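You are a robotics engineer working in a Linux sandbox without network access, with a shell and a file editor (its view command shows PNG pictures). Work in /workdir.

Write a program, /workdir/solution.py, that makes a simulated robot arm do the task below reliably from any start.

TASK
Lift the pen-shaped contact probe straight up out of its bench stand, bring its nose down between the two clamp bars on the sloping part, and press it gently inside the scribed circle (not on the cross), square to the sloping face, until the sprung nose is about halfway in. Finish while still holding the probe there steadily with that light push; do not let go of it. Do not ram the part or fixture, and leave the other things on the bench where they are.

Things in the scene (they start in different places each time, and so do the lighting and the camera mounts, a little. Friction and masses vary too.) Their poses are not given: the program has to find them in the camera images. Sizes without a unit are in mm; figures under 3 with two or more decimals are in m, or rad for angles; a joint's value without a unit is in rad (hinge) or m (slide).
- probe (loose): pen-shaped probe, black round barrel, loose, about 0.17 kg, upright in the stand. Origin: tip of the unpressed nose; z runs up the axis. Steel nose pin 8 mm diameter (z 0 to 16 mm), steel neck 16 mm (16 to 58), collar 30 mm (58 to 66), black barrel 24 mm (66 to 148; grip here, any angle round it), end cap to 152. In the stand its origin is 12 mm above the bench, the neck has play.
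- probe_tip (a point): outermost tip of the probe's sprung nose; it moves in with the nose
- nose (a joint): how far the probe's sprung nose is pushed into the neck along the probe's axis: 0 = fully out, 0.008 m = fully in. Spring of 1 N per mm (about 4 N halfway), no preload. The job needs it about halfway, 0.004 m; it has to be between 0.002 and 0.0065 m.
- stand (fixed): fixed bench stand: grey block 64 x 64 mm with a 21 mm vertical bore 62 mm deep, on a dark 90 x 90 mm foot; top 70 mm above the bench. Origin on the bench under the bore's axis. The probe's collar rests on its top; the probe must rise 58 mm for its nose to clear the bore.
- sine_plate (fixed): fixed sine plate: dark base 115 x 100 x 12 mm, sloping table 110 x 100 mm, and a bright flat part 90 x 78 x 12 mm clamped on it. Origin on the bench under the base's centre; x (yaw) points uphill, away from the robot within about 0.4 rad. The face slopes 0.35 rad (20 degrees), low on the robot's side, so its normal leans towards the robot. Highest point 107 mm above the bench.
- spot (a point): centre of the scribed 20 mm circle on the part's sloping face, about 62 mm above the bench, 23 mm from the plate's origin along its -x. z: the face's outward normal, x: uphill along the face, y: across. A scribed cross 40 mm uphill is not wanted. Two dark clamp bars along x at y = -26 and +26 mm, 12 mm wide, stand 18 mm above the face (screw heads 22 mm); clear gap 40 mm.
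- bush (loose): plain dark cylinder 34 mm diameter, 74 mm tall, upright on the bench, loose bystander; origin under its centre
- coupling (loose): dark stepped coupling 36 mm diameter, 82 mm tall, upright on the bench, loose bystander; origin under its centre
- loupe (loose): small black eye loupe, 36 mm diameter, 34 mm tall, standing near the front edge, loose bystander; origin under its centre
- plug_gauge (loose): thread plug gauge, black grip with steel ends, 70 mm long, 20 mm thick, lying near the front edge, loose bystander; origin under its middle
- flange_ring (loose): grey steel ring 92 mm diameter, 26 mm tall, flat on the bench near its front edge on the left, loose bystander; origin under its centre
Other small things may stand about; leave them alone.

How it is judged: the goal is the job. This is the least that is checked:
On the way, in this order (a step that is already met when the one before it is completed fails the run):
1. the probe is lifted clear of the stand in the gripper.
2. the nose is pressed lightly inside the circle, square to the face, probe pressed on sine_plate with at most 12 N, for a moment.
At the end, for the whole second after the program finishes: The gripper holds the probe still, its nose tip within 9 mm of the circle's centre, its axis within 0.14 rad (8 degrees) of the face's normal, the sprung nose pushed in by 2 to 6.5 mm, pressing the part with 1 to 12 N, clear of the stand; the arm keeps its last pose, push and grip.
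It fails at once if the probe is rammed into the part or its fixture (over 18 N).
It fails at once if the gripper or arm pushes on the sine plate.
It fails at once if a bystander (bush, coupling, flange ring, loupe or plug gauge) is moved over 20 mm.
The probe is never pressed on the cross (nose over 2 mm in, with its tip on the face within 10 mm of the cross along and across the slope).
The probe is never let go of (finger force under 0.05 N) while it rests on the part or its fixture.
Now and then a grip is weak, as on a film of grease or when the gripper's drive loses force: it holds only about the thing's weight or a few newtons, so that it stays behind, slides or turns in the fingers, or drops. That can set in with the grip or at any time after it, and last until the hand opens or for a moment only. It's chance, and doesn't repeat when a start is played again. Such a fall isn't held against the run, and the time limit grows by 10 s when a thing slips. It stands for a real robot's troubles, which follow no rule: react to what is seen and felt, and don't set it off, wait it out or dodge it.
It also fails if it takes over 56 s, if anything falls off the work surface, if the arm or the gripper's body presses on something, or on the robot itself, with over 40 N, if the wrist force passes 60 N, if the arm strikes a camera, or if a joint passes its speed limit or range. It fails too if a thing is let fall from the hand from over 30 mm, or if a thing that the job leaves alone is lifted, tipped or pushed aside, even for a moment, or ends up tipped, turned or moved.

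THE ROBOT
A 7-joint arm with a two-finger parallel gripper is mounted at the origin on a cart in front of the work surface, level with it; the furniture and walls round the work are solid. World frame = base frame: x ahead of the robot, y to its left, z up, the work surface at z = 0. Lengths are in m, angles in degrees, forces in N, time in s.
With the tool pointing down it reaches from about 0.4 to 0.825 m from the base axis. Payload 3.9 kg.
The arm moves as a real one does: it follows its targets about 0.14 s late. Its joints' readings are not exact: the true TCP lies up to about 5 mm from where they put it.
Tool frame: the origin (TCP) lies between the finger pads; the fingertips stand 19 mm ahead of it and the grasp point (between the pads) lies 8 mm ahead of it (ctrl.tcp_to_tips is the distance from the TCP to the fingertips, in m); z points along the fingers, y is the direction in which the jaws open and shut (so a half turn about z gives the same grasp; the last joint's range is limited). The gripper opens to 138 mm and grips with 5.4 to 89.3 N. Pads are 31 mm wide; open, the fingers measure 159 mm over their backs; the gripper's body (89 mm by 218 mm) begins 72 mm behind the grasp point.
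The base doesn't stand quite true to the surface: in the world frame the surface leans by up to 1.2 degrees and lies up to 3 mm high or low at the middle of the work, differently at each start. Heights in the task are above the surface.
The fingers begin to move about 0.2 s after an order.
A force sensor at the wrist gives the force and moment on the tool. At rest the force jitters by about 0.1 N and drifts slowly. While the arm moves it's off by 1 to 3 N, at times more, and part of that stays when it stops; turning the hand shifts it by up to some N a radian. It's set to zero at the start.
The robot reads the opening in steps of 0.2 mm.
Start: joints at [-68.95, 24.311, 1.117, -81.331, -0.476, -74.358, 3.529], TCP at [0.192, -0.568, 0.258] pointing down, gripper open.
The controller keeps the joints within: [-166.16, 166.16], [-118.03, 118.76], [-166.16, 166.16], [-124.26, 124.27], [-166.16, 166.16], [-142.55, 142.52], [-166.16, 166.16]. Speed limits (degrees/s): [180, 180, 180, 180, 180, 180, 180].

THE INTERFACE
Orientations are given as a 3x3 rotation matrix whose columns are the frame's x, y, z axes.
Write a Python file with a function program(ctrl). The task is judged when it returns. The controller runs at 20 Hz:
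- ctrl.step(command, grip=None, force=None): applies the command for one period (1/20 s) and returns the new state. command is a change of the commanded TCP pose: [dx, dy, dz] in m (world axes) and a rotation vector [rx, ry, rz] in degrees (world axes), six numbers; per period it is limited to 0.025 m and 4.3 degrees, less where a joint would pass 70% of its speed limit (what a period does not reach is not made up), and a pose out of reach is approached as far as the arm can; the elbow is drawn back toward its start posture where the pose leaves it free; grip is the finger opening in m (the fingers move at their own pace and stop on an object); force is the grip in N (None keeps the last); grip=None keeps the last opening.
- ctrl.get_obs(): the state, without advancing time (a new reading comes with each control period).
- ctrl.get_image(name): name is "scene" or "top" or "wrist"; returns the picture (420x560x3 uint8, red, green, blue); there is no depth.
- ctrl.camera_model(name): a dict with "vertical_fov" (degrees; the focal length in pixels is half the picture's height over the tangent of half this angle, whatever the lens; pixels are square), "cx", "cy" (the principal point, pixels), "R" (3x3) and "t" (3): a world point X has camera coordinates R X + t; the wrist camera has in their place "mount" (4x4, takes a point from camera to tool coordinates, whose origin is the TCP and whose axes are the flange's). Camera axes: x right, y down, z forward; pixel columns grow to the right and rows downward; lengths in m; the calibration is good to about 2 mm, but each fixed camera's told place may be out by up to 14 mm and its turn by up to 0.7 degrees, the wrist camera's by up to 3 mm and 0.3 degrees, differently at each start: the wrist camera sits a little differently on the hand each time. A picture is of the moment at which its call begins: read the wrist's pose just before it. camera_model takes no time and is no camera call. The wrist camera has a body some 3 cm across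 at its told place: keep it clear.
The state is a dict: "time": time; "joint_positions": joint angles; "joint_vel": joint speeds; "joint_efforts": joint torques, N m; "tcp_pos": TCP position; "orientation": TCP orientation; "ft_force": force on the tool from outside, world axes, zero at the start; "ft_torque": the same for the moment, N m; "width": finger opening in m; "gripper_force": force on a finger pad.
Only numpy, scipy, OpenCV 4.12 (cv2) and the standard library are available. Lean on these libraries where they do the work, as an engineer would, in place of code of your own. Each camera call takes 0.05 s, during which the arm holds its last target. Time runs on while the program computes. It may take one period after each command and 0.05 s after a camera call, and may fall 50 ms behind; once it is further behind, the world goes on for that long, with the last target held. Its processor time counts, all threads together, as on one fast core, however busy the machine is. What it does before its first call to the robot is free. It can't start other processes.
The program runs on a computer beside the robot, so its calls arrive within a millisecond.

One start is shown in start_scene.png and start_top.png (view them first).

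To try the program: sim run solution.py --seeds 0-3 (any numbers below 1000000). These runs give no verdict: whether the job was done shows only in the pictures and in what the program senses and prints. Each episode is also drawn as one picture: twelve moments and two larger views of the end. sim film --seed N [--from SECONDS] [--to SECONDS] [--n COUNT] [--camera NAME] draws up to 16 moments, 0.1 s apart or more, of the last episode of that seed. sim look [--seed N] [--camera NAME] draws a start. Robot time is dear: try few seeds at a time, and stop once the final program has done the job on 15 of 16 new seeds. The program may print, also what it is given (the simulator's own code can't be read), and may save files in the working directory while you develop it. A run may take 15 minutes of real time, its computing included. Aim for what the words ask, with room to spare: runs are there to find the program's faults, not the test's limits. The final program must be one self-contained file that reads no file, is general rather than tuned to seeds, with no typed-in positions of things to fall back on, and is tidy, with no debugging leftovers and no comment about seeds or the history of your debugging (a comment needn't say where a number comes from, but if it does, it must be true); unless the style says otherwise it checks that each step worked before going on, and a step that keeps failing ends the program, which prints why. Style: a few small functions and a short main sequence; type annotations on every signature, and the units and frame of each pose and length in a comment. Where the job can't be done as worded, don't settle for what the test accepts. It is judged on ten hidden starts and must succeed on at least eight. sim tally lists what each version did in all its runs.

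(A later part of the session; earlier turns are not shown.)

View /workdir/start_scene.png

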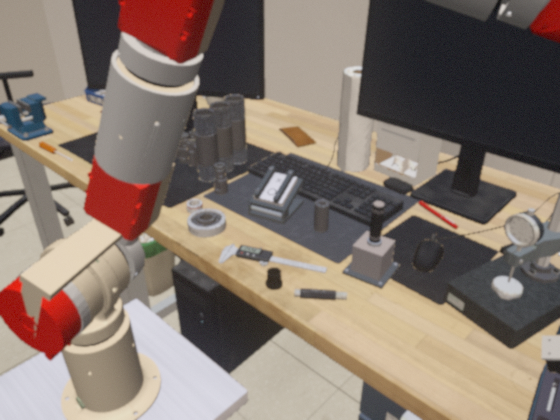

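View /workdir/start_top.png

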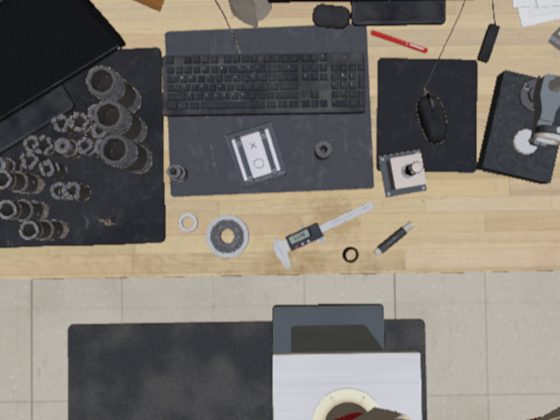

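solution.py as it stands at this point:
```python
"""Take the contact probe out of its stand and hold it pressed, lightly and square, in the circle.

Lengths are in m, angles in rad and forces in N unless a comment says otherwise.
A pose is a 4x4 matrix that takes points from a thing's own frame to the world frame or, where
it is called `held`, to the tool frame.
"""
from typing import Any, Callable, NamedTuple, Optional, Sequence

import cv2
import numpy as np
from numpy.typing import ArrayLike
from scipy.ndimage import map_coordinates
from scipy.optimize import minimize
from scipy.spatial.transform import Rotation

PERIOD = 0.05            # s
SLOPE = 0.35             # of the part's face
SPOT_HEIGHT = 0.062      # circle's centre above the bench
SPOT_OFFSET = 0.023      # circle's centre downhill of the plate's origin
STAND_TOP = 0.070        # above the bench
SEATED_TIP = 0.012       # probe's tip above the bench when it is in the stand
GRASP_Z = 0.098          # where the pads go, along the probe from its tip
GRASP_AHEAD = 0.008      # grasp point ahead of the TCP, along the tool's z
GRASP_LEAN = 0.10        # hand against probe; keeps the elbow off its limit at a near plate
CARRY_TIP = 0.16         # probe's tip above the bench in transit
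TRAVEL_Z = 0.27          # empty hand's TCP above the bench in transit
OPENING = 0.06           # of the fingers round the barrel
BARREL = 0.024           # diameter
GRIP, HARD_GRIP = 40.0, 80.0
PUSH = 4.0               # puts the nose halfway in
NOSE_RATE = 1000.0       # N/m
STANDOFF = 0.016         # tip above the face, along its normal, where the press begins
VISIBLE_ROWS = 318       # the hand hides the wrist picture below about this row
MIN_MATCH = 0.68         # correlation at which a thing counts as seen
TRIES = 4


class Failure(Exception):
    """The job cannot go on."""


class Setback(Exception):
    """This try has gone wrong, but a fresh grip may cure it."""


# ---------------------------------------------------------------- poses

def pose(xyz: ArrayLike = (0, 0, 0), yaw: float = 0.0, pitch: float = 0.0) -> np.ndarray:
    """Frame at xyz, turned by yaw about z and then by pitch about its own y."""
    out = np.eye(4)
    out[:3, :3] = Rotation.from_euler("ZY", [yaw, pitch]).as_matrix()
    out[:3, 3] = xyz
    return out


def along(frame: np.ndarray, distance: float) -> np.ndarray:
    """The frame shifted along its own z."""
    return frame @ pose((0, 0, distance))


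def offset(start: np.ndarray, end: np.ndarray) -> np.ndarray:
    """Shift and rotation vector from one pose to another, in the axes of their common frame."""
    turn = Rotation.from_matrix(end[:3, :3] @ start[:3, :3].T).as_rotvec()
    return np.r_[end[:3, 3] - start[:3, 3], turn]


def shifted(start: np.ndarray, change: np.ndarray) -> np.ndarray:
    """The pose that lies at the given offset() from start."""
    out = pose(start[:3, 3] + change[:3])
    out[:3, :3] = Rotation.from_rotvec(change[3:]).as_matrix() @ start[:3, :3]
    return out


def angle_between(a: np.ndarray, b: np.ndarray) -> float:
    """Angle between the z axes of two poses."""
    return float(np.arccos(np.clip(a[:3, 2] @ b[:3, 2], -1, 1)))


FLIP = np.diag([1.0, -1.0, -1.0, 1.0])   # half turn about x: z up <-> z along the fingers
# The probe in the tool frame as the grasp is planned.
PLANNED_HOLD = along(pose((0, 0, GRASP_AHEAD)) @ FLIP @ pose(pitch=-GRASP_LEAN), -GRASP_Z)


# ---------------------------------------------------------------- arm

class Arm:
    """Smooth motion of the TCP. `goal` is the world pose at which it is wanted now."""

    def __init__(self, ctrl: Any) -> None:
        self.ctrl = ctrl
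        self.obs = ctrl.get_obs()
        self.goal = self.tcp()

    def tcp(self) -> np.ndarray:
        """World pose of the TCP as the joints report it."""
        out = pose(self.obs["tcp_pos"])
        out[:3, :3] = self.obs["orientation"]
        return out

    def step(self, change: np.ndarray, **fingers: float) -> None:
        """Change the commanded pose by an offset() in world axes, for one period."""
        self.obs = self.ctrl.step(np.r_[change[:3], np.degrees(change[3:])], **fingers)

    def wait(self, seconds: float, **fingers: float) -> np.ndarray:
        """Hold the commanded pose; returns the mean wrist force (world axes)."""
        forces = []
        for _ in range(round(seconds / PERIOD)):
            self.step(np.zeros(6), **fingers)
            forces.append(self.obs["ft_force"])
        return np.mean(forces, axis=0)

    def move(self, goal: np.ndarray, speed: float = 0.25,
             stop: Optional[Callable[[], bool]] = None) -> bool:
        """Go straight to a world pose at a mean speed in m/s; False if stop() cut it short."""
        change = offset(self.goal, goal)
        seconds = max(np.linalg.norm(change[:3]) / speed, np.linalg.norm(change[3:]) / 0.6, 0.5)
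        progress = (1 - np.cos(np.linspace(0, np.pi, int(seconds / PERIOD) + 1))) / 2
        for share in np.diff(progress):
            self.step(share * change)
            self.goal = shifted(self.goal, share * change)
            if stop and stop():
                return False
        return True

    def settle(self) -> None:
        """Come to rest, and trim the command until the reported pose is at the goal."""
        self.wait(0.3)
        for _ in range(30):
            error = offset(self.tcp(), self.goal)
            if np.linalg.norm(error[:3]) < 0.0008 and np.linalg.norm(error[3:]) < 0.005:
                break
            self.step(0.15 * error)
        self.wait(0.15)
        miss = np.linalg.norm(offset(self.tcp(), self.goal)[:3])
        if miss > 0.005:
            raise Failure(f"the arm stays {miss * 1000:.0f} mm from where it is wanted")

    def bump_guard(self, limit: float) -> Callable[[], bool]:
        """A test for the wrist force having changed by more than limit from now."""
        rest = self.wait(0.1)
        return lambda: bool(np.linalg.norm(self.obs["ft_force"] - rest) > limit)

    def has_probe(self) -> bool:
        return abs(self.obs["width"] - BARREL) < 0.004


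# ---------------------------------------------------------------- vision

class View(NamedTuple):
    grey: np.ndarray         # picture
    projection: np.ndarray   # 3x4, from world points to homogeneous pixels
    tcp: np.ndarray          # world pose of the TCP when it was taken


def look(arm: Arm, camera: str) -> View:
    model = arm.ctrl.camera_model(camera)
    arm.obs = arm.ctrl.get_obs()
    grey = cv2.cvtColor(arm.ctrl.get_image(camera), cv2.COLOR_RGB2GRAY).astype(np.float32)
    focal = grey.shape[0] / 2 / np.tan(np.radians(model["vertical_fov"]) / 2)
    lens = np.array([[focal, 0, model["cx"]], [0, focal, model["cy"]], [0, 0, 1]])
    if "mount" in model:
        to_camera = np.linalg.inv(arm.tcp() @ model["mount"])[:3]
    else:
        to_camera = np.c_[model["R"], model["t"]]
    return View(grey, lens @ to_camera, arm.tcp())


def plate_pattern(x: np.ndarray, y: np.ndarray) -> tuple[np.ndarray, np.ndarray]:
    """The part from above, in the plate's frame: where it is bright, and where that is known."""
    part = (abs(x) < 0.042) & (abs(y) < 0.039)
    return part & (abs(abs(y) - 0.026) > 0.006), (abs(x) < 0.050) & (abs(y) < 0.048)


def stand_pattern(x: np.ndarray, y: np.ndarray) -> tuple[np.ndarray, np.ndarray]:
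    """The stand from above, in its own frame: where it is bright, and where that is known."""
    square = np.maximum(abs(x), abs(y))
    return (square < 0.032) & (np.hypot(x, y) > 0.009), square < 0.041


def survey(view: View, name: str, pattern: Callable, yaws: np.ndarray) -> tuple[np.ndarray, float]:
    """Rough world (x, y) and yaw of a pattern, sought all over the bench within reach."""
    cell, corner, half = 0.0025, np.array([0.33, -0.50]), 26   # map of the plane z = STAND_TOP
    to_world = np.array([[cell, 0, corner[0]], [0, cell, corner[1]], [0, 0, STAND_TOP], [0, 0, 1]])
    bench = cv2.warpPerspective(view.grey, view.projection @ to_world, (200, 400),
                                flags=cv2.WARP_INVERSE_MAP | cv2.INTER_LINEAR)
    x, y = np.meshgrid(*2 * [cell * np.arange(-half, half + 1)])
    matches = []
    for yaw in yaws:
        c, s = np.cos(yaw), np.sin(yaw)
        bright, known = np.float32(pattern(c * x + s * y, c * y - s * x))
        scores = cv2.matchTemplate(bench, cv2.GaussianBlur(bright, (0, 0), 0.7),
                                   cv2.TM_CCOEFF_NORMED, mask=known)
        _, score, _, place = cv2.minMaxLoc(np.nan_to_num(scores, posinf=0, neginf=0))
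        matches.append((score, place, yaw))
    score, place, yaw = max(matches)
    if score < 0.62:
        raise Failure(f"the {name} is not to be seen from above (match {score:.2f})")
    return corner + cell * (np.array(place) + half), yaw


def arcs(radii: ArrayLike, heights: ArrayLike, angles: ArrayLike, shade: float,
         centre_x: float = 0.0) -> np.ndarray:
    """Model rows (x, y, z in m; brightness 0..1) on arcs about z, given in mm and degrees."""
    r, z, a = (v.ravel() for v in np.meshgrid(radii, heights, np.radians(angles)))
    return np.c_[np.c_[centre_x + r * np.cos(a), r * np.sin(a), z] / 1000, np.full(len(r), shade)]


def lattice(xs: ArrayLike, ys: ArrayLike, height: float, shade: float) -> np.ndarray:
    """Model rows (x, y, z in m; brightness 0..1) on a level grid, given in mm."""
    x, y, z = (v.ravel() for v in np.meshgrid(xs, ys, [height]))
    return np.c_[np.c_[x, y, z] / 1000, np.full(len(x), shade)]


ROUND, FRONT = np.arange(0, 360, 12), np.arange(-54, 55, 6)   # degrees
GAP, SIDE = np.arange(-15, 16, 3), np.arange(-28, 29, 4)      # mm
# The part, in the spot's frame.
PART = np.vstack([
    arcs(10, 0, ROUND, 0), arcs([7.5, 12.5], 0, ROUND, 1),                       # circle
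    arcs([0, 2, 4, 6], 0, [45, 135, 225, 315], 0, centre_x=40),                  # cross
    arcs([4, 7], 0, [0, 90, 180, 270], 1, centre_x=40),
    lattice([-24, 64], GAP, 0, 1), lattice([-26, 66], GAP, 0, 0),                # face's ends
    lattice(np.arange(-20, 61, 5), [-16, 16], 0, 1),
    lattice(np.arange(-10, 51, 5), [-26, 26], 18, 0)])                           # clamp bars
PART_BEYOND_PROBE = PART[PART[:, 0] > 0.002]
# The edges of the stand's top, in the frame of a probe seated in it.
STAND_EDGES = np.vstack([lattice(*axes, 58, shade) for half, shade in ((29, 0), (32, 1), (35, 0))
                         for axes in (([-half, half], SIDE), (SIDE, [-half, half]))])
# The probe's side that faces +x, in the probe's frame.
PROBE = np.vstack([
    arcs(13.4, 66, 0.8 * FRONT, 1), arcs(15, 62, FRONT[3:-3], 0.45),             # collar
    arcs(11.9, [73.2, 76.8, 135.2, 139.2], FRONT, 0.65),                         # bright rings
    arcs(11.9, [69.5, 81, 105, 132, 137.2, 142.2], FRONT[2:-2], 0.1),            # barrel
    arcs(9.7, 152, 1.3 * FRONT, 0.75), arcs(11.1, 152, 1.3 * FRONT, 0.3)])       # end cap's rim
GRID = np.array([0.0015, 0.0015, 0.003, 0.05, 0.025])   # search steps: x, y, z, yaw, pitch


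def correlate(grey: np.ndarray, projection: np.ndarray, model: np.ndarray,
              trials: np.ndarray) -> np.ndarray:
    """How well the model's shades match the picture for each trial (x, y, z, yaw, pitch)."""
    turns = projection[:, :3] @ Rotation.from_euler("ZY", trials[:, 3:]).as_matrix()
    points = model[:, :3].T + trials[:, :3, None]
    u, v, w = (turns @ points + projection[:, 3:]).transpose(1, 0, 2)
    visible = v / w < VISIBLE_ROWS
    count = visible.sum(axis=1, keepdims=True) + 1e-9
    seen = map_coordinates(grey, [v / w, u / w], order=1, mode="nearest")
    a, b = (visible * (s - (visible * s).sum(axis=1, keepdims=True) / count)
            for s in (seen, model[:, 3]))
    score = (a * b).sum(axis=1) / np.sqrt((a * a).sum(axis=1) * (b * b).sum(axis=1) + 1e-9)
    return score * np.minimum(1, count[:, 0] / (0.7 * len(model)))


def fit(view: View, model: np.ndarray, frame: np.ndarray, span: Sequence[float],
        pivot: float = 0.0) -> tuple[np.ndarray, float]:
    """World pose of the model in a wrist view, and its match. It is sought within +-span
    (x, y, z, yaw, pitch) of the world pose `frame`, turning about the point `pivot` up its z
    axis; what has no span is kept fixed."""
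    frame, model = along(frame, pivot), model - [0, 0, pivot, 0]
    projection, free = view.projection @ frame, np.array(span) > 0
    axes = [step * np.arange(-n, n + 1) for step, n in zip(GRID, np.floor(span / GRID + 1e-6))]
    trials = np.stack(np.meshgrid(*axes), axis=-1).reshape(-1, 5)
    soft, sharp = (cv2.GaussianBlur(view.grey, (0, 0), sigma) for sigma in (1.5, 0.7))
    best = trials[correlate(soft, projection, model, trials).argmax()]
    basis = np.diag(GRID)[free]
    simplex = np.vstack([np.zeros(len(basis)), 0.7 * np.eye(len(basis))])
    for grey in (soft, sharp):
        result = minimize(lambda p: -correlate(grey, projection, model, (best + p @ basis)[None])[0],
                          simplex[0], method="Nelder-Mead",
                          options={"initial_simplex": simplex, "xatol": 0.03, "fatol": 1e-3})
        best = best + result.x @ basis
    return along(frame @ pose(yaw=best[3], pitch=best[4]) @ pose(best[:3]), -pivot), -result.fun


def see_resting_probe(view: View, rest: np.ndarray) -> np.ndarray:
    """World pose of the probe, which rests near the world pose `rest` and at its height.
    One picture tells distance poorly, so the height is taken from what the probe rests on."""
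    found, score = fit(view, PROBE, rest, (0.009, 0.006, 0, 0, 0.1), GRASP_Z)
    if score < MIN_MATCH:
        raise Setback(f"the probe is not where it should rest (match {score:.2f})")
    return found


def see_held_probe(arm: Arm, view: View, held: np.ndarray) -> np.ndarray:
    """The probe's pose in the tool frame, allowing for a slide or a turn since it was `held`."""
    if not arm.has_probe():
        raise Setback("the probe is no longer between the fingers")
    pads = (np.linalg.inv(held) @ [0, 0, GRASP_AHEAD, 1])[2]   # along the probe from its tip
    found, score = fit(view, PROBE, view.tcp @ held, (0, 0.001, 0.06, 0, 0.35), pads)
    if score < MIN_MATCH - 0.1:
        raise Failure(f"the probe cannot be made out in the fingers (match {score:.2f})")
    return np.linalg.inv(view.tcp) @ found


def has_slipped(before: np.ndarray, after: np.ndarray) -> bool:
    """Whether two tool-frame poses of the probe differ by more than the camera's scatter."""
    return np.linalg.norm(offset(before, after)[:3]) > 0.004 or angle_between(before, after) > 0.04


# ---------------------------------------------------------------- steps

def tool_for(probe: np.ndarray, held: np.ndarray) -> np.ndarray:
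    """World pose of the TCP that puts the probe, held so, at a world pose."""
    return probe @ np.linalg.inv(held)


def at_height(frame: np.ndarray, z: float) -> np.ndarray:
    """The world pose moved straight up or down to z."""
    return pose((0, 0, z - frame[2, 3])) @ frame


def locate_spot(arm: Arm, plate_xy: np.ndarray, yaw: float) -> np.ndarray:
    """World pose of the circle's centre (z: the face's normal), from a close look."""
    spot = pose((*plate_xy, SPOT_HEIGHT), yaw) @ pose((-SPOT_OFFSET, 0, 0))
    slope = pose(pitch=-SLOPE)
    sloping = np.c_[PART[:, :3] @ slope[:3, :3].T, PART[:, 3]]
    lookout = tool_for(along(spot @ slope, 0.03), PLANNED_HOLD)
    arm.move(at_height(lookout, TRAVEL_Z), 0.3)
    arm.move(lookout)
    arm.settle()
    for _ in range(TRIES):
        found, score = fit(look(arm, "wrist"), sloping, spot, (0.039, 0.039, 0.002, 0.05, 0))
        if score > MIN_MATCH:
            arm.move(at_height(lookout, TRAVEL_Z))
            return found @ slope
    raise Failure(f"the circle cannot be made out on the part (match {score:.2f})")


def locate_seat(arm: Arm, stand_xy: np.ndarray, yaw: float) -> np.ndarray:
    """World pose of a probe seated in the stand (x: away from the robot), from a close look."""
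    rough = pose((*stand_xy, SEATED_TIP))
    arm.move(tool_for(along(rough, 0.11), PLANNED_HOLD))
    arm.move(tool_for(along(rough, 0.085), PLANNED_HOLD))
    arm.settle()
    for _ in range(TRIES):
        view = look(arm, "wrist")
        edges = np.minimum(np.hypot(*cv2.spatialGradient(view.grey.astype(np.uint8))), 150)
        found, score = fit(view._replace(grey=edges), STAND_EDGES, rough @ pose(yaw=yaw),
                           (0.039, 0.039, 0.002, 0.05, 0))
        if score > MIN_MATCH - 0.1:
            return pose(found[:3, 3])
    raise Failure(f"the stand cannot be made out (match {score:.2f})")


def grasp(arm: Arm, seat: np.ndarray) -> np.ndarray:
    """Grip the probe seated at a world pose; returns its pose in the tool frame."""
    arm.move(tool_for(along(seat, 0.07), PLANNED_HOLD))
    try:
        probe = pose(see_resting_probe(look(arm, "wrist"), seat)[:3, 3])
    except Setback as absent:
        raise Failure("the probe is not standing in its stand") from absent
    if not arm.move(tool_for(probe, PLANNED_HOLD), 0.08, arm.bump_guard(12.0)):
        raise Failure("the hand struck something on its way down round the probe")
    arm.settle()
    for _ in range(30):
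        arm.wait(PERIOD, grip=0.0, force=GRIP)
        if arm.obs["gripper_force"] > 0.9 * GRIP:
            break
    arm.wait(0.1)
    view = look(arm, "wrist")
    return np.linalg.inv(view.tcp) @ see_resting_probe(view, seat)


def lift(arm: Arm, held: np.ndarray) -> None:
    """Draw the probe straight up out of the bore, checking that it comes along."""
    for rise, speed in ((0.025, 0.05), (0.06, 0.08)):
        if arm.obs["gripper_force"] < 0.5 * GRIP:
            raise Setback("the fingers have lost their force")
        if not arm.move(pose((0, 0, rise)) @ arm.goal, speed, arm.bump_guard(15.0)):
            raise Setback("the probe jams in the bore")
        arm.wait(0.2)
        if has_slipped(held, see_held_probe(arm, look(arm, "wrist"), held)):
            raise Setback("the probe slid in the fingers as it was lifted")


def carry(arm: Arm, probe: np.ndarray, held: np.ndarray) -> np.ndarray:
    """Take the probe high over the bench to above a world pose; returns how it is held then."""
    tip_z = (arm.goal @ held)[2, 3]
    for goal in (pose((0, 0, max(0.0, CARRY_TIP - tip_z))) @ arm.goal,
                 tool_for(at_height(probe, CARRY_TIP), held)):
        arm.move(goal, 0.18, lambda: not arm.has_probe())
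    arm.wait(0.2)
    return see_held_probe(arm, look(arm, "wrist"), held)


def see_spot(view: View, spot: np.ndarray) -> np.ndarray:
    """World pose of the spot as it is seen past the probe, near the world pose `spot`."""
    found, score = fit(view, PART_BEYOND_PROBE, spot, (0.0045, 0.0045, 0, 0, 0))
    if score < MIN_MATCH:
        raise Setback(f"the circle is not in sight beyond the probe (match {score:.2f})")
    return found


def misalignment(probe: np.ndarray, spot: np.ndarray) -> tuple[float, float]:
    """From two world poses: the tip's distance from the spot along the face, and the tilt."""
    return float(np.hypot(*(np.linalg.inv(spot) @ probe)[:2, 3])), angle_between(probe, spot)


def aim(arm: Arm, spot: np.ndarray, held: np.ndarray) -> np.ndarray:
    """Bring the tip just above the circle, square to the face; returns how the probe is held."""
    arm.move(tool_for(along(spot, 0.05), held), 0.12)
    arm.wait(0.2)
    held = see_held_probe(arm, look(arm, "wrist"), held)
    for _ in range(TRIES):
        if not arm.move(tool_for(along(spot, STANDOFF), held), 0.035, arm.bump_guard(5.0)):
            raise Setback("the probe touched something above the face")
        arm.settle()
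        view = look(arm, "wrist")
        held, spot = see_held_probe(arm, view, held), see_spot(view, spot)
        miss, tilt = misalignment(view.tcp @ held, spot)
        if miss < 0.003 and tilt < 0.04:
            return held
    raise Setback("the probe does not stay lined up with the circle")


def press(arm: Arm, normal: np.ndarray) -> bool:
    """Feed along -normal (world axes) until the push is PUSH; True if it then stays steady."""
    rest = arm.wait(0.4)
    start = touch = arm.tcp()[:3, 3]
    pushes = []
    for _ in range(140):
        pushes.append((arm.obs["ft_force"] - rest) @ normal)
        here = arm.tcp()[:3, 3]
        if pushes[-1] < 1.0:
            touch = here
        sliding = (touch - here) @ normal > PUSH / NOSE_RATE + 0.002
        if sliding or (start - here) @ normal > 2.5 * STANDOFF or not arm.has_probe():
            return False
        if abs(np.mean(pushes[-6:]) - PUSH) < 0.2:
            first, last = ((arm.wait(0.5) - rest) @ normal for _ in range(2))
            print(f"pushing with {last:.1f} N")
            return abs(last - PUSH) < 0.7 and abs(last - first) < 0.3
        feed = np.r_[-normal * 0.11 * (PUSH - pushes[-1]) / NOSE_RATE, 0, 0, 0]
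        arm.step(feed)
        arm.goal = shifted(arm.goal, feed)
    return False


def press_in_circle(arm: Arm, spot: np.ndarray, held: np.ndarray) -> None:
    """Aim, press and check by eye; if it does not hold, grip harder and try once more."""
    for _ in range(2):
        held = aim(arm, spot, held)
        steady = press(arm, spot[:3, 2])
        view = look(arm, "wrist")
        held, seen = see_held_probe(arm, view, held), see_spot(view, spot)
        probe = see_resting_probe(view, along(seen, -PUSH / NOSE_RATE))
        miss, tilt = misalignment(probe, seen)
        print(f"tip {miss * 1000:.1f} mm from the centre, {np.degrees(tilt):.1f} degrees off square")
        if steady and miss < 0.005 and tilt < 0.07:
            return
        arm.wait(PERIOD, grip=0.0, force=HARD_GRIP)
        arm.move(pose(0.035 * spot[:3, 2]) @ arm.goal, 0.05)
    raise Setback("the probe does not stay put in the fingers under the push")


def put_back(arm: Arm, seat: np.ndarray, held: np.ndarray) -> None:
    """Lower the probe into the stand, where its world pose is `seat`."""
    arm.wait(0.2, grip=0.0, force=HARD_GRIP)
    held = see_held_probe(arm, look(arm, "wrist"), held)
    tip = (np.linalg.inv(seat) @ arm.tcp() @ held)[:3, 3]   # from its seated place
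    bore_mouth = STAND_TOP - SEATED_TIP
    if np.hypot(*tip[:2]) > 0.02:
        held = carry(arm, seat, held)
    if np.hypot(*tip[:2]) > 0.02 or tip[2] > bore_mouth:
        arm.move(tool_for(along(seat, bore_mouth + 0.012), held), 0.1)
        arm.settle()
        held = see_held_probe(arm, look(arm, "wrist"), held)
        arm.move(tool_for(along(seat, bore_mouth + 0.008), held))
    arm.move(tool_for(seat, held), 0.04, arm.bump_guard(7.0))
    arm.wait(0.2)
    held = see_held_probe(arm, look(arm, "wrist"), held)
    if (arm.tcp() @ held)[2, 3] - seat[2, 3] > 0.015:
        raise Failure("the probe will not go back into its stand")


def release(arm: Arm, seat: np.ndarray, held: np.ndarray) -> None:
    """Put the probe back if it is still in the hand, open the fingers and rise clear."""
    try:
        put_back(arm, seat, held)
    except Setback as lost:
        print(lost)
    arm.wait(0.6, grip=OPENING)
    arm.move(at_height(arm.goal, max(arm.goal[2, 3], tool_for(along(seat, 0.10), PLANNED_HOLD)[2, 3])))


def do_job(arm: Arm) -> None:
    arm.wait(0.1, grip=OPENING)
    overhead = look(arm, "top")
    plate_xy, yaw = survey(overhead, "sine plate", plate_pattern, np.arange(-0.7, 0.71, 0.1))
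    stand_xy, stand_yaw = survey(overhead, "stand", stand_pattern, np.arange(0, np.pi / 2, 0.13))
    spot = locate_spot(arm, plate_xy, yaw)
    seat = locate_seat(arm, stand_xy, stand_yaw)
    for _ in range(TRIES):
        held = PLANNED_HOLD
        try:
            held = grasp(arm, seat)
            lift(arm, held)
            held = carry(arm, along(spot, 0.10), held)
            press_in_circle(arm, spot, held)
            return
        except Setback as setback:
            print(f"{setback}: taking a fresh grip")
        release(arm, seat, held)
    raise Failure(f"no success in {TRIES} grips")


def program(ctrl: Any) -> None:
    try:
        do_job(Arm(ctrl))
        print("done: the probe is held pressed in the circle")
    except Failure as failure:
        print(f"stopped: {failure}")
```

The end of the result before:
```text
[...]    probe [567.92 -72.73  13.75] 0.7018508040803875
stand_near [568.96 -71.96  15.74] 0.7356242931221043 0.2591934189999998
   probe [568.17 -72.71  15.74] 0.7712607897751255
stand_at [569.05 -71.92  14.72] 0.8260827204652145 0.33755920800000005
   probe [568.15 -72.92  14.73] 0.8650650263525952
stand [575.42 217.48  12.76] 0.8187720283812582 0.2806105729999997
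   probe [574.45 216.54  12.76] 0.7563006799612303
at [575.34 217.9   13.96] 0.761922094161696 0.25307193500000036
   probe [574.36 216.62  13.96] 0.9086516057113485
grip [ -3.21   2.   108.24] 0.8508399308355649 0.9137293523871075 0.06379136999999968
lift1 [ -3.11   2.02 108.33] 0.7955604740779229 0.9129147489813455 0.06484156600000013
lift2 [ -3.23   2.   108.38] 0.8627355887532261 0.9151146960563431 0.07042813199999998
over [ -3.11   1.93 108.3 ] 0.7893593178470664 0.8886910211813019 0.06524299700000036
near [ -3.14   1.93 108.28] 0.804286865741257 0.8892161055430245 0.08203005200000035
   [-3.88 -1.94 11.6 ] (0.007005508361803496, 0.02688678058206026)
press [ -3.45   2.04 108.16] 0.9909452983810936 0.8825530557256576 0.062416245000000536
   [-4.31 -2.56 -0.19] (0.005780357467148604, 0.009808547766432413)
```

```bash
cd /workdir; sed -i 's/^MIN_MATCH = 0.68/MIN_MATCH = 0.62/; s/MIN_MATCH - 0.1/MIN_MATCH/; s/if score < 0.62:/if score < MIN_MATCH:/' solution.py
cat > harness.py <<'E'

# ---- development harness
import pickle as _pk, time as _t
_fit=fit;_prog=program;_REC={'img':[],'obs':[]};_C=[None];_L=[]
def fit(view,model,frame,span,pivot=0.0):
    r,s=_fit(view,model,frame,span,pivot)
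    n='probe' if model is PROBE else 'stand' if model is STAND_EDGES else 'beyond' if model is PART_BEYOND_PROBE else 'part'
    h=np.linalg.inv(view.tcp)@r
    _L.append(f"{_C[0].get_obs()['time']:.1f} {n} {s:.2f} "+(f"h{np.round(h[:3,3]*1e3,1)} {np.degrees(h[0,2]):.1f}" if n=='probe' else f"{np.round(r[:3,3]*1e3,1)}"))
    return r,s
class _W:
    def __init__(s,c): s.c=c;s.f=None
    def __getattr__(s,n): return getattr(s.c,n)
    def get_image(s,n):
        o=s.c.get_obs();im=s.c.get_image(n);_REC['img'].append((n,o,im,s.c.camera_model(n)));return im
    def step(s,cmd,**k):
        k=INJECT(s,k);o=s.c.step(cmd,**k);_REC['obs'].append(o);return o
def INJECT(s,k): return k
def program(c):
    _C[0]=c
    try: _prog(_W(c))
    finally:
        n=f"/workdir/d/run_{int(_t.time()*10)%10**6}_{int(abs(_REC['img'][0][3]['t'][0])*1e5)}.pkl";_pk.dump(_REC,open(n,'wb'))
        print(n,'minJ4',min(o['joint_positions'][3] for o in _REC['obs']).round(1));print(' | '.join(_L))
E
cat solution.py harness.py > dev.py; sim run dev.py --seeds 0-3
```

```text
seed 0: ran (23.5 s, 0.65 s of it while the program computed)
  peaks (forces smoothed over 0.04 s; joint_speed as a share of its limit): {'wrist_N': 5.57, 'joint_speed': 0.5}
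  printed:
    pushing with 4.7 N
    tip 1.2 mm from the centre, 0.6 degrees off square
    done: the probe is held pressed in the circle
    /workdir/d/run_163156_12195.pkl minJ4 -118.0
    5.9 part 0.93 [539.3 185.4  64.1] | 9.2 stand 0.78 [569.6 -71.8  15.8] | 9.8 probe 0.83 h[ 15.4   2.2 173.6] -5.6 | 11.8 probe 0.90 h[ 10.4   1.4 105.2] -5.2 | 12.6 probe 0.90 h[ 10.5   1.3 105.3] -5.2 | 13.7 probe 0.90 h[ 10.5   1.4 105.3] -5.2 | 16.1 probe 0.89 h[ 10.5   1.3 105.2] -5.3 | 16.9 probe 0.89 h[ 10.5   1.4 105.2] -5.2 | 18.4 probe 0.88 h[ 10.7   1.4 105. ] -5.4 | 18.4 beyond 0.91 [539.3 185.3  64.2] | 22.2 probe 0.89 h[ 10.8   1.4 105.1] -5.5 | 22.2 beyond 0.94 [539.3 185.2  64.2] | 22.2 probe 0.88 h[ 10.2   1.6 108.2] -5.8
seed 1: ran (23.82 s, 0.57 s of it while the program computed)
  peaks (forces smoothed over 0.04 s; joint_speed as a share of its limit): {'wrist_N': 3.16, 'joint_speed': 0.41}
  printed:
    pushing with 4.2 N
    tip 0.7 mm from the centre, 0.6 degrees off square
    done: the probe is held pressed in the circle
    /workdir/d/run_163190_12101.pkl minJ4 -116.4
    5.6 part 0.92 [ 514.6 -115.6   59.3] | 8.8 stand 0.79 [555.8 233.7  12.4] | 9.4 probe 0.82 h[ 16.2   3.5 178.1] -4.4 | 11.3 probe 0.90 h[ 10.6  -1.9 104.8] -4.5 | 12.2 probe 0.90 h[ 10.6  -1.9 104.8] -4.5 | 13.3 probe 0.90 h[ 10.6  -1.9 104.8] -4.5 | 16.2 probe 0.88 h[ 10.7  -1.9 104.8] -4.5 | 16.9 probe 0.88 h[ 10.7  -1.9 104.7] -4.5 | 18.5 probe 0.88 h[ 10.7  -1.9 104.7] -4.5 | 18.5 beyond 0.95 [ 514.5 -115.5   59.3] | 22.5 probe 0.88 h[ 10.8  -1.9 104.7] -4.6 | 22.5 beyond 0.95 [ 514.6 -115.5   59.3] | 22.5 probe 0.89 h[ 10.6  -1.8 107.5] -5.1
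seed 2: ran (31.62 s, 0.52 s of it while the program computed)
  peaks (forces smoothed over 0.04 s; joint_speed as a share of its limit): {'wrist_N': 6.14, 'joint_speed': 0.47}
  printed:
    pushing with 4.6 N
    tip 0.7 mm from the centre, 1.0 degrees off square
    pushing with 4.2 N
    tip 0.6 mm from the centre, 0.8 degrees off square
    done: the probe is held pressed in the circle
    /workdir/d/run_163455_12451.pkl minJ4 -119.7
    5.7 part 0.92 [515.7 185.6  58.9] | 10.0 stand 0.82 [554.  -87.5   8.1] | 10.5 probe 0.85 h[ 13.6   2.9 178.3] -5.9 | 12.7 probe 0.95 h[ 10.3   1.1 105.7] -6.1 | 13.5 probe 0.95 h[ 10.3   1.1 105.7] -6.1 | 14.6 probe 0.95 h[ 10.2   1.1 105.7] -6.1 | 17.1 probe 0.90 h[  2.6   0.7 105.9] -1.6 | 17.8 probe 0.90 h[  2.7   0.7 105.9] -1.7 | 19.4 probe 0.90 h[  2.6   0.7 105.9] -1.6 | 19.4 beyond 0.92 [516.  185.7  59. ] | 23.4 probe 0.90 h[  3.2   0.7 105.9] -2.0 | 23.4 beyond 0.90 [515.9 185.8  58.9] | 23.4 probe 0.91 h[  2.8   1.  109.6] -2.7 | 24.9 probe 0.90 h[  3.2   0.7 106. ] -2.0 | 26.4 probe 0.90 h[  3.2   0.7 105.9] -2.0 | 26.4 beyond 0.91 [516.1 185.7  59. ] | 30.3 probe 0.90 h[  3.3   0.7 105.9] -2.0 | 30.3 beyond 0.92 [515.9 185.8  58.9] | 30.3 probe 0.91 h[  2.9   1.  110.1] -2.8
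seed 3: ran (23.43 s, 0.53 s of it while the program computed)
  peaks (forces smoothed over 0.04 s; joint_speed as a share of its limit): {'wrist_N': 5.16, 'joint_speed': 0.36}
  printed:
    pushing with 4.1 N
    tip 0.9 mm from the centre, 1.0 degrees off square
    done: the probe is held pressed in the circle
    /workdir/d/run_163182_10584.pkl minJ4 -119.9
    4.9 part 0.92 [ 498.4 -109.9   55.7] | 9.0 stand 0.79 [528.3 174.4  13. ] | 9.5 probe 0.87 h[ 14.6   0.6 179.8] -6.3 | 11.5 probe 0.97 h[ 10.9   0.5 105. ] -6.8 | 12.3 probe 0.97 h[ 10.8   0.5 105.1] -6.8 | 13.4 probe 0.97 h[ 10.8   0.5 105.1] -6.8 | 15.8 probe 0.96 h[ 10.9   0.4 105.1] -6.8 | 16.6 probe 0.96 h[ 10.9   0.4 105.1] -6.8 | 18.1 probe 0.96 h[ 10.8   0.4 105. ] -6.8 | 18.1 beyond 0.94 [ 498.6 -110.1   55.7] | 22.1 probe 0.96 h[ 10.8   0.4 105. ] -6.8 | 22.1 beyond 0.94 [ 498.6 -110.    55.7] | 22.1 probe 0.96 h[ 10.7   0.7 109.6] -7.8
seed 0 drawn, picture: /workdir/pics/film_16_0.png
seed 1 drawn, picture: /workdir/pics/film_16_1.png
seed 2 drawn, picture: /workdir/pics/film_16_2.png
seed 3 drawn, picture: /workdir/pics/film_16_3.png
4 run
```

View /workdir/pics/film_16_2.png

```bash
cd /workdir; cat > tr.py <<'E'
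import sys,pickle,numpy as np
np.set_printoptions(precision=2,suppress=True,linewidth=200)
R=pickle.load(open(sys.argv[1],'rb'));a,b,k=map(float,sys.argv[2:5]);O=[o for o in R['obs'] if a<=o['time']<=b];M=O[0]['orientation']
for o in O[::int(k)]: print(round(o['time'],2),(o['tcp_pos']-O[0]['tcp_pos'])@M*1e3,(o['ft_force']-O[0]['ft_force'])@M,round(o['gripper_force'],1),round(o['width']*1e3,1))
E
python3 tr.py d/run_163455* 14 23.5 3; echo; python3 tr.py d/run_163156* 18.2 23.5 2
```

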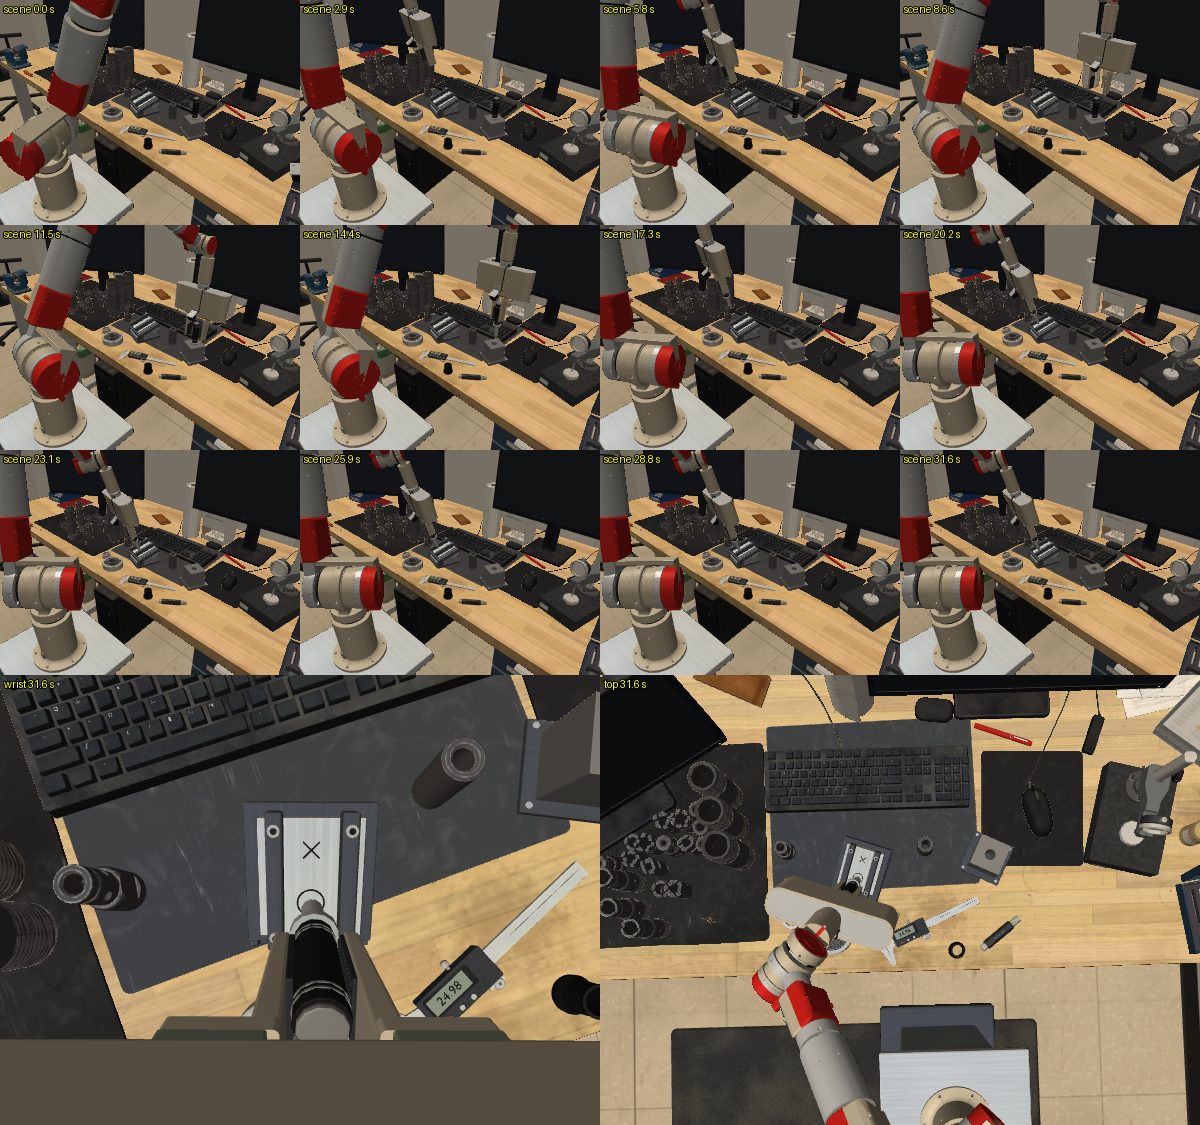

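```text
14.02 [0. 0. 0.] [0. 0. 0.] 39.9 23.3
14.17 [ -1.59   0.07 -18.1 ] [ 1.33 -0.61 -1.53] 39.9 23.3
14.32 [ -3.23   0.64 -33.66] [ 0.76 -1.35 -1.11] 39.9 23.3
14.47 [ -4.08   1.2  -40.91] [ 0.07 -0.56 -1.11] 39.9 23.3
14.67 [ -4.25   0.29 -41.45] [ 0.64 -1.15 -0.81] 39.9 23.3
14.82 [ -5.3   -0.07 -46.24] [-0.09 -0.77  1.56] 39.9 23.3
14.97 [ -6.92   0.25 -70.02] [-0.96 -0.11 -0.85] 39.9 23.3
15.12 [ -9.08   0.44 -97.45] [-0.53 -0.99 -2.44] 39.9 23.3
15.27 [ -10.64    0.07 -107.67] [ 0.39 -0.81 -0.72] 39.9 23.3
15.42 [ -11.65   -2.63 -111.26] [ 1.46  0.04 -2.25] 39.9 23.3
15.57 [ -19.27  -18.45 -109.3 ] [ 0.27  0.38 -1.35] 39.9 23.3
15.72 [ -27.11  -53.64 -107.88] [ 1.68 -1.21 -0.94] 39.9 23.3
15.87 [ -39.2   -92.79 -106.28] [ 0.25 -0.7  -1.35] 39.9 23.3
16.02 [ -53.81 -130.08 -104.5 ] [ 1.27  0.34 -1.4 ] 39.9 23.3
16.17 [ -69.86 -169.09 -102.12] [-0.02 -0.71 -0.17] 39.9 23.3
16.32 [ -83.77 -208.25  -99.98] [ 0.23 -0.69 -1.53] 39.9 23.3
16.47 [ -96.06 -242.92  -98.01] [ 0.3   0.54 -0.55] 39.9 23.3
16.62 [-105.82 -270.51  -96.39] [-0.3  -1.24 -0.34] 39.9 23.3
16.77 [-112.34 -288.93  -95.28] [-0.59 -0.59 -1.11] 39.9 23.3
16.92 [-114.94 -297.9   -95.02] [ 0.55 -0.15 -2.  ] 16.2 23.6
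17.12 [-114.63 -298.11  -94.96] [ 0.35 -0.52 -1.11] 40.0 23.3
17.27 [-111.61 -297.02  -90.18] [ 0.41 -0.7  -2.61] 40.0 23.3
17.42 [-104.37 -294.61  -71.09] [ 0.38 -0.79 -1.49] 40.0 23.3
17.57 [ -96.7  -292.08  -49.58] [ 1.18 -0.51 -0.09] 40.0 23.3
17.72 [ -93.33 -291.35  -41.1 ] [ 0.36 -0.14 -0.64] 40.0 23.3
17.92 [ -92.35 -291.38  -39.98] [ 0.04 -0.16 -1.36] 40.0 23.3
18.07 [ -92.14 -290.95  -39.35] [ 0.11 -0.27 -1.58] 40.0 23.3
18.22 [ -90.32 -291.03  -37.31] [ 0.76 -0.48 -2.17] 40.0 23.3
18.37 [ -88.35 -290.13  -31.29] [ 0.23 -0.13 -1.84] 40.0 23.3
18.52 [ -85.37 -289.49  -23.87] [ 0.68 -1.19 -0.44] 40.0 23.3
18.67 [ -82.38 -288.77  -16.52] [ 0.67  0.01 -1.15] 40.0 23.3
18.82 [ -79.74 -287.98  -11.22] [ 0.61 -0.68 -1.14] 40.0 23.3
18.97 [ -78.44 -287.56   -8.94] [ 0.35 -0.77 -0.94] 40.0 23.3
19.12 [ -78.19 -287.15   -8.62] [ 0.19 -0.41 -1.26] 40.0 23.3
19.27 [ -78.34 -286.73   -8.36] [ 0.22 -0.29 -1.31] 40.0 23.3
19.47 [ -79.06 -286.62   -7.67] [ 0.48 -0.5  -1.31] 40.0 23.3
19.62 [ -79.44 -286.42   -7.28] [-0.02 -0.32 -1.05] 40.0 23.3
19.77 [ -79.81 -286.19   -6.89] [ 0.41 -0.53 -1.32] 40.0 23.3
19.92 [ -79.17 -286.51   -7.09] [ 0.05 -0.57 -1.02] 40.0 23.3
20.07 [ -78.02 -287.     -6.74] [ 0.31 -0.44 -1.23] 40.0 23.3
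20.22 [ -77.21 -287.05   -5.82] [ 0.1  -0.46 -1.  ] 40.0 23.3
20.37 [ -76.54 -286.99   -4.74] [-0.05 -0.33 -0.89] 40.0 23.3
20.52 [ -75.87 -286.93   -3.66] [ 0.06 -0.24 -0.95] 40.0 23.3
20.67 [ -75.2  -286.88   -2.57] [ 0.37 -0.39 -1.14] 40.0 23.3
20.82 [ -74.5  -286.83   -1.47] [-0.02 -0.54 -1.23] 40.0 23.3
20.97 [ -73.83 -286.78   -0.39] [ 0.38 -0.13 -1.35] 40.0 23.3
21.12 [ -73.17 -286.73    0.65] [ 0.11 -0.54 -1.31] 40.0 23.3
21.27 [ -72.54 -286.67    1.68] [ 0.   -0.49 -1.11] 40.0 23.3
21.42 [ -71.96 -286.57    2.63] [-0.14 -0.56 -1.95] 40.0 23.3
21.57 [ -71.46 -286.48    3.5 ] [-0.89 -0.21 -2.74] 40.0 23.3
21.72 [ -71.08 -286.4     4.21] [-1.43  0.01 -3.9 ] 40.0 23.3
21.87 [ -70.88 -286.35    4.69] [-1.37 -0.05 -4.01] 40.0 23.3
22.02 [ -70.79 -286.32    5.06] [-1.39  0.13 -4.29] 40.0 23.3
22.17 [ -70.77 -286.29    5.35] [-1.51 -0.18 -4.63] 40.0 23.3
22.32 [ -70.82 -286.26    5.56] [-1.31 -0.56 -4.8 ] 40.0 23.3
22.47 [ -70.9  -286.23    5.72] [-1.07 -0.63 -4.83] 40.0 23.3
22.62 [ -71.   -286.2     5.86] [-0.93 -0.68 -5.17] 40.0 23.3
22.77 [ -71.11 -286.17    5.98] [-0.9  -0.87 -5.31] 40.0 23.3
22.92 [ -71.25 -286.06    6.12] [-0.82 -1.29 -5.51] 40.0 23.3
23.07 [ -71.4  -285.87    6.28] [-0.9  -1.46 -5.48] 40.0 23.3
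23.22 [ -71.56 -285.68    6.44] [-0.8  -1.49 -5.73] 40.0 23.3
23.42 [ -71.91 -285.25    6.75] [-1.43 -1.08 -5.27] 80.0 23.0

18.2 [0. 0. 0.] [0. 0. 0.] 39.9 23.3
18.3 [-0.18  0.19  0.14] [ 0.4  -0.05 -0.09] 39.9 23.3
18.45 [-0.43  0.47  0.35] [-0.07  0.21 -0.16] 39.9 23.3
18.55 [-0.52  0.6   0.44] [ 0.11 -0.04 -0.29] 39.9 23.3
18.65 [-0.67  0.78  0.57] [-0.04 -0.11  0.08] 39.9 23.3
18.75 [-0.83  0.96  0.69] [ 0.03  0.07 -0.11] 39.9 23.3
18.85 [-0.98  1.12  0.8 ] [-0.02  0.04 -0.14] 39.9 23.3
18.95 [-0.98  1.14  1.18] [ 0.05 -0.11  0.02] 39.9 23.3
19.05 [-0.85  1.09  1.92] [ 0.26  0.19 -0.07] 39.9 23.3
19.15 [-0.67  0.98  2.73] [ 0.17  0.13 -0.1 ] 39.9 23.3
19.25 [-0.48  0.87  3.54] [-0.27 -0.04 -0.23] 39.9 23.3
19.35 [0.   0.46 4.13] [-0.24  0.22  0.48] 39.9 23.3
19.45 [ 0.6  -0.2   4.63] [-0.29 -0.13 -0.26] 39.9 23.3
19.55 [ 0.76 -0.22  5.51] [-0.09  0.03  0.19] 39.9 23.3
19.65 [ 0.96 -0.37  6.32] [-0.09 -0.28 -0.24] 39.9 23.3
19.75 [ 1.18 -0.51  7.13] [-0.16  0.06 -0.23] 39.9 23.3
19.85 [ 1.38 -0.65  7.93] [-0.23  0.13 -0.02] 39.9 23.3
19.95 [ 1.58 -0.78  8.72] [-0.09  0.23 -0.33] 39.9 23.3
20.05 [ 1.77 -0.91  9.5 ] [-0.25  0.08  0.01] 39.9 23.3
20.15 [ 1.97 -1.04 10.27] [ 0.2   0.06 -0.33] 39.9 23.3
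20.25 [ 2.17 -1.17 11.05] [-0.17 -0.05 -0.12] 39.9 23.3
20.35 [ 2.37 -1.31 11.82] [-0.14  0.01 -0.23] 39.9 23.3
20.45 [ 2.52 -1.39 12.53] [-0.27  0.12 -0.94] 39.9 23.3
20.55 [ 2.68 -1.49 13.2 ] [-0.33  0.36 -1.39] 39.9 23.3
20.65 [ 2.83 -1.59 13.82] [-0.33  0.28 -1.98] 39.9 23.3
20.75 [ 2.94 -1.65 14.35] [-0.61  0.49 -2.63] 39.9 23.3
20.85 [ 2.84 -1.59 15.07] [ 0.09  0.03 -3.55] 39.9 23.3
20.95 [ 2.77 -1.52 15.51] [ 0.19 -0.44 -3.85] 39.9 23.3
21.05 [ 2.56 -1.33 15.83] [ 0.22 -0.53 -4.16] 39.9 23.3
21.15 [ 2.28 -1.07 16.09] [ 0.35 -0.78 -4.3 ] 39.9 23.3
21.25 [ 2.13 -0.91 16.24] [ 0.34 -0.75 -4.4 ] 39.9 23.3
21.35 [ 2.02 -0.78 16.34] [ 0.19 -0.62 -4.62] 39.9 23.3
21.45 [ 1.94 -0.66 16.43] [ 0.28 -0.81 -4.65] 39.9 23.3
21.55 [ 1.89 -0.57 16.49] [-0.24 -1.06 -4.78] 39.9 23.3
21.65 [ 1.81 -0.42 16.56] [-0.03 -1.1  -4.74] 39.9 23.3
21.75 [ 1.75 -0.37 16.6 ] [-0.02 -1.4  -4.58] 39.9 23.3
21.85 [ 1.67 -0.28 16.66] [ 0.44 -1.13 -4.85] 39.9 23.3
21.95 [ 1.61 -0.2  16.7 ] [ 0.08 -0.91 -4.9 ] 39.9 23.3
22.05 [ 1.55 -0.12 16.75] [ 0.1  -0.98 -5.02] 39.9 23.3
22.15 [ 1.48 -0.02 16.8 ] [-0.15 -1.   -4.85] 39.9 23.3
```

```bash
cd /workdir; python3 - <<'E'
import pickle,numpy as np,glob
np.set_printoptions(precision=2,suppress=True,linewidth=200)
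R=pickle.load(open(glob.glob('d/run_163455*')[0],'rb'))
for o in [o for o in R['obs'] if 18.8<=o['time']][::6]: print(round(o['time'],2),o['joint_positions'],o['tcp_pos']*1e3)
print([(round(o['time'],2),round(o['gripper_force'],1)) for o in R['obs'] if 16.6<o['time']<17.2])
E
python3 - <<'E'
s=open('/workdir/harness.py').read()
s=s.replace("    try: _prog(_W(c))\n","""    try:
        _prog(_W(c));o0=c.get_obs();P=[]
        for i in range(30):
            c.get_image('wrist');o=c.get_obs();M=o0['orientation'];P.append(np.r_[(o['tcp_pos']-o0['tcp_pos'])@M*1e3,(o['ft_force']-o0['ft_force'])@M[:,2]])
        print('after (dx dy dz mm, dFz):',np.array(P).reshape(3,10,4).mean(1).round(2).tolist())
""")
open('/workdir/harness.py','w').write(s)
E
cat solution.py harness.py > dev.py; sim run dev.py --seeds 2,4
```

```text
18.82 [  38.52   13.82   -3.61 -114.24  -20.64  -42.87   68.03] [475.52 200.32 176.53]
19.12 [  39.04   14.21   -4.36 -114.3   -20.65  -42.37   67.82] [476.81 199.49 173.78]
19.47 [  39.61   14.33   -5.04 -114.3   -20.34  -42.32   67.58] [475.84 198.96 172.93]
19.77 [  40.06   14.42   -5.57 -114.3   -20.07  -42.28   67.38] [475.02 198.53 172.23]
20.07 [  40.47   14.66   -6.12 -114.1   -19.88  -42.02   67.21] [476.78 199.35 171.89]
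20.37 [  40.8    15.     -6.65 -114.07  -19.73  -41.62   67.05] [478.06 199.33 169.76]
20.67 [  41.11   15.33   -7.14 -114.07  -19.59  -41.21   66.9 ] [479.17 199.22 167.46]
20.97 [  41.38   15.67   -7.6  -114.07  -19.46  -40.79   66.76] [480.31 199.12 165.16]
21.27 [  41.63   15.99   -8.03 -114.07  -19.33  -40.4    66.62] [481.39 199.02 162.97]
21.57 [  41.87   16.27   -8.43 -114.07  -19.2   -40.08   66.49] [482.28 198.82 161.05]
21.87 [  42.11   16.46   -8.79 -114.06  -19.06  -39.85   66.35] [482.73 198.69 159.8 ]
22.17 [  42.36   16.58   -9.1  -114.05  -18.91  -39.73   66.21] [482.78 198.63 159.14]
22.47 [  42.59   16.65   -9.39 -114.04  -18.77  -39.66   66.08] [482.62 198.58 158.78]
22.77 [  42.81   16.7    -9.64 -114.03  -18.64  -39.62   65.97] [482.38 198.51 158.54]
23.07 [  43.01   16.75   -9.89 -114.03  -18.51  -39.62   65.86] [482.06 198.21 158.27]
23.42 [  43.21   16.8   -10.15 -114.04  -18.38  -39.63   65.75] [481.51 197.59 157.86]
23.72 [  43.52   16.65  -10.26 -114.02  -18.21  -40.28   65.65] [478.12 197.11 158.65]
24.02 [  44.35   14.46  -10.27 -112.97  -17.93  -43.37   65.58] [472.93 199.31 181.48]
24.32 [  44.7    13.47  -10.26 -112.43  -17.77  -44.82   65.5 ] [470.43 200.16 192.07]
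24.62 [  44.9    12.47   -9.92 -111.66  -17.32  -46.63   65.12] [466.81 203.1  203.33]
24.97 [  44.94   12.26   -9.84 -111.49  -17.21  -47.07   65.02] [465.77 203.54 205.65]
25.27 [  44.93   12.26   -9.84 -111.49  -17.21  -46.78   65.01] [466.9  204.72 205.84]
25.57 [  44.5    13.63   -9.87 -112.03  -17.2   -44.69   64.98] [471.85 206.   192.3 ]
25.87 [  44.03   15.05  -10.28 -112.84  -17.37  -42.66   64.95] [475.8  201.02 177.03]
26.17 [  43.97   15.36  -10.45 -112.99  -17.42  -42.19   64.92] [476.96 199.82 173.99]
26.52 [  43.98   15.39  -10.55 -112.99  -17.42  -42.18   64.88] [477.23 198.94 173.92]
26.82 [  44.12   15.4   -10.62 -112.99  -17.42  -42.18   64.85] [476.94 199.45 173.86]
27.12 [  44.15   15.56  -10.71 -112.99  -17.42  -41.95   64.82] [477.81 199.78 172.8 ]
27.42 [  44.16   15.84  -10.81 -113.13  -17.37  -41.56   64.79] [478.12 199.61 169.9 ]
27.72 [  44.15   16.1   -10.92 -113.21  -17.32  -41.19   64.74] [478.82 199.62 167.43]
28.02 [  44.1    16.37  -11.02 -113.3   -17.29  -40.82   64.71] [479.74 199.11 165.  ]
28.32 [  44.04   16.63  -11.13 -113.38  -17.26  -40.44   64.67] [480.71 198.53 162.56]
28.62 [  44.03   16.86  -11.23 -113.44  -17.24  -40.13   64.63] [481.46 198.31 160.54]
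28.92 [  44.04   17.01  -11.31 -113.47  -17.2   -39.93   64.58] [481.93 198.12 159.3 ]
29.22 [  44.04   17.07  -11.39 -113.48  -17.15  -39.85   64.54] [482.25 197.91 158.87]
29.52 [  44.11   17.09  -11.48 -113.47  -17.14  -39.82   64.51] [482.35 197.76 158.86]
29.82 [  44.2    17.1   -11.57 -113.47  -17.11  -39.82   64.48] [482.25 197.83 158.84]
30.12 [  44.26   17.12  -11.63 -113.46  -17.08  -39.81   64.45] [482.18 197.87 158.8 ]
[(16.62, 39.9), (16.67, 39.9), (16.72, 39.9), (16.77, 39.9), (16.82, 39.9), (16.87, 19.7), (16.92, 16.2), (16.97, 40.0), (17.02, 40.0), (17.12, 40.0), (17.17, 40.0)]
seed 2: ran (33.45 s, 0.55 s of it while the program computed)
  peaks (forces smoothed over 0.04 s; joint_speed as a share of its limit): {'wrist_N': 6.13, 'joint_speed': 0.47}
  printed:
    pushing with 4.7 N
    tip 0.8 mm from the centre, 0.4 degrees off square
    pushing with 4.1 N
    tip 0.4 mm from the centre, 0.5 degrees off square
    done: the probe is held pressed in the circle
    after (dx dy dz mm, dFz): [[-0.04, -0.02, 0.0, 0.1], [-0.07, -0.04, 0.01, 0.17], [-0.09, -0.04, 0.01, 0.11]]
    /workdir/d/run_164783_12451.pkl minJ4 -119.7
    5.7 part 0.92 [515.7 185.6  58.9] | 10.1 stand 0.82 [554.1 -87.5   8.2] | 10.6 probe 0.85 h[ 13.6   2.9 178.2] -5.9 | 12.8 probe 0.95 h[ 10.2   1.1 105.7] -6.1 | 13.6 probe 0.95 h[ 10.2   1.1 105.7] -6.1 | 14.7 probe 0.95 h[ 10.2   1.1 105.7] -6.1 | 17.1 probe 0.94 h[ 10.3   1.1 105.5] -6.1 | 17.9 probe 0.94 h[ 10.3   1.1 105.6] -6.1 | 19.4 probe 0.94 h[ 10.3   1.1 105.6] -6.1 | 19.4 beyond 0.93 [515.7 185.8  58.9] | 23.5 probe 0.94 h[ 10.5   1.1 105.5] -6.2 | 23.5 beyond 0.93 [515.9 185.7  58.9] | 23.5 probe 0.94 h[ 10.4   1.1 107.1] -6.5 | 25.0 probe 0.95 h[ 10.3   1.  105.5] -6.1 | 26.6 probe 0.95 h[ 10.3   1.  105.5] -6.1 | 26.6 beyond 0.93 [515.8 185.6  59. ] | 30.6 probe 0.95 h[ 10.3   1.  105.5] -6.1 | 30.6 beyond 0.94 [515.8 185.8  58.9] | 30.6 probe 0.95 h[ 10.1   1.1 107.7] -6.6
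seed 4: ran (8.41 s, 0.16 s of it while the program computed)
  peaks (forces smoothed over 0.04 s; joint_speed as a share of its limit): {'wrist_N': 2.77, 'joint_speed': 0.27}
  printed:
    stopped: the arm stays 8 mm from where it is wanted
    after (dx dy dz mm, dFz): [[-1.96, -2.38, -0.59, 0.12], [-2.84, -3.48, -0.8, 0.03], [-1.98, -2.5, -0.58, -0.1]]
    /workdir/d/run_164131_12187.pkl minJ4 -118.5
seed 2 drawn, picture: /workdir/pics/film_18_2.png
seed 4 drawn, picture: /workdir/pics/film_18_4.png
2 run
```

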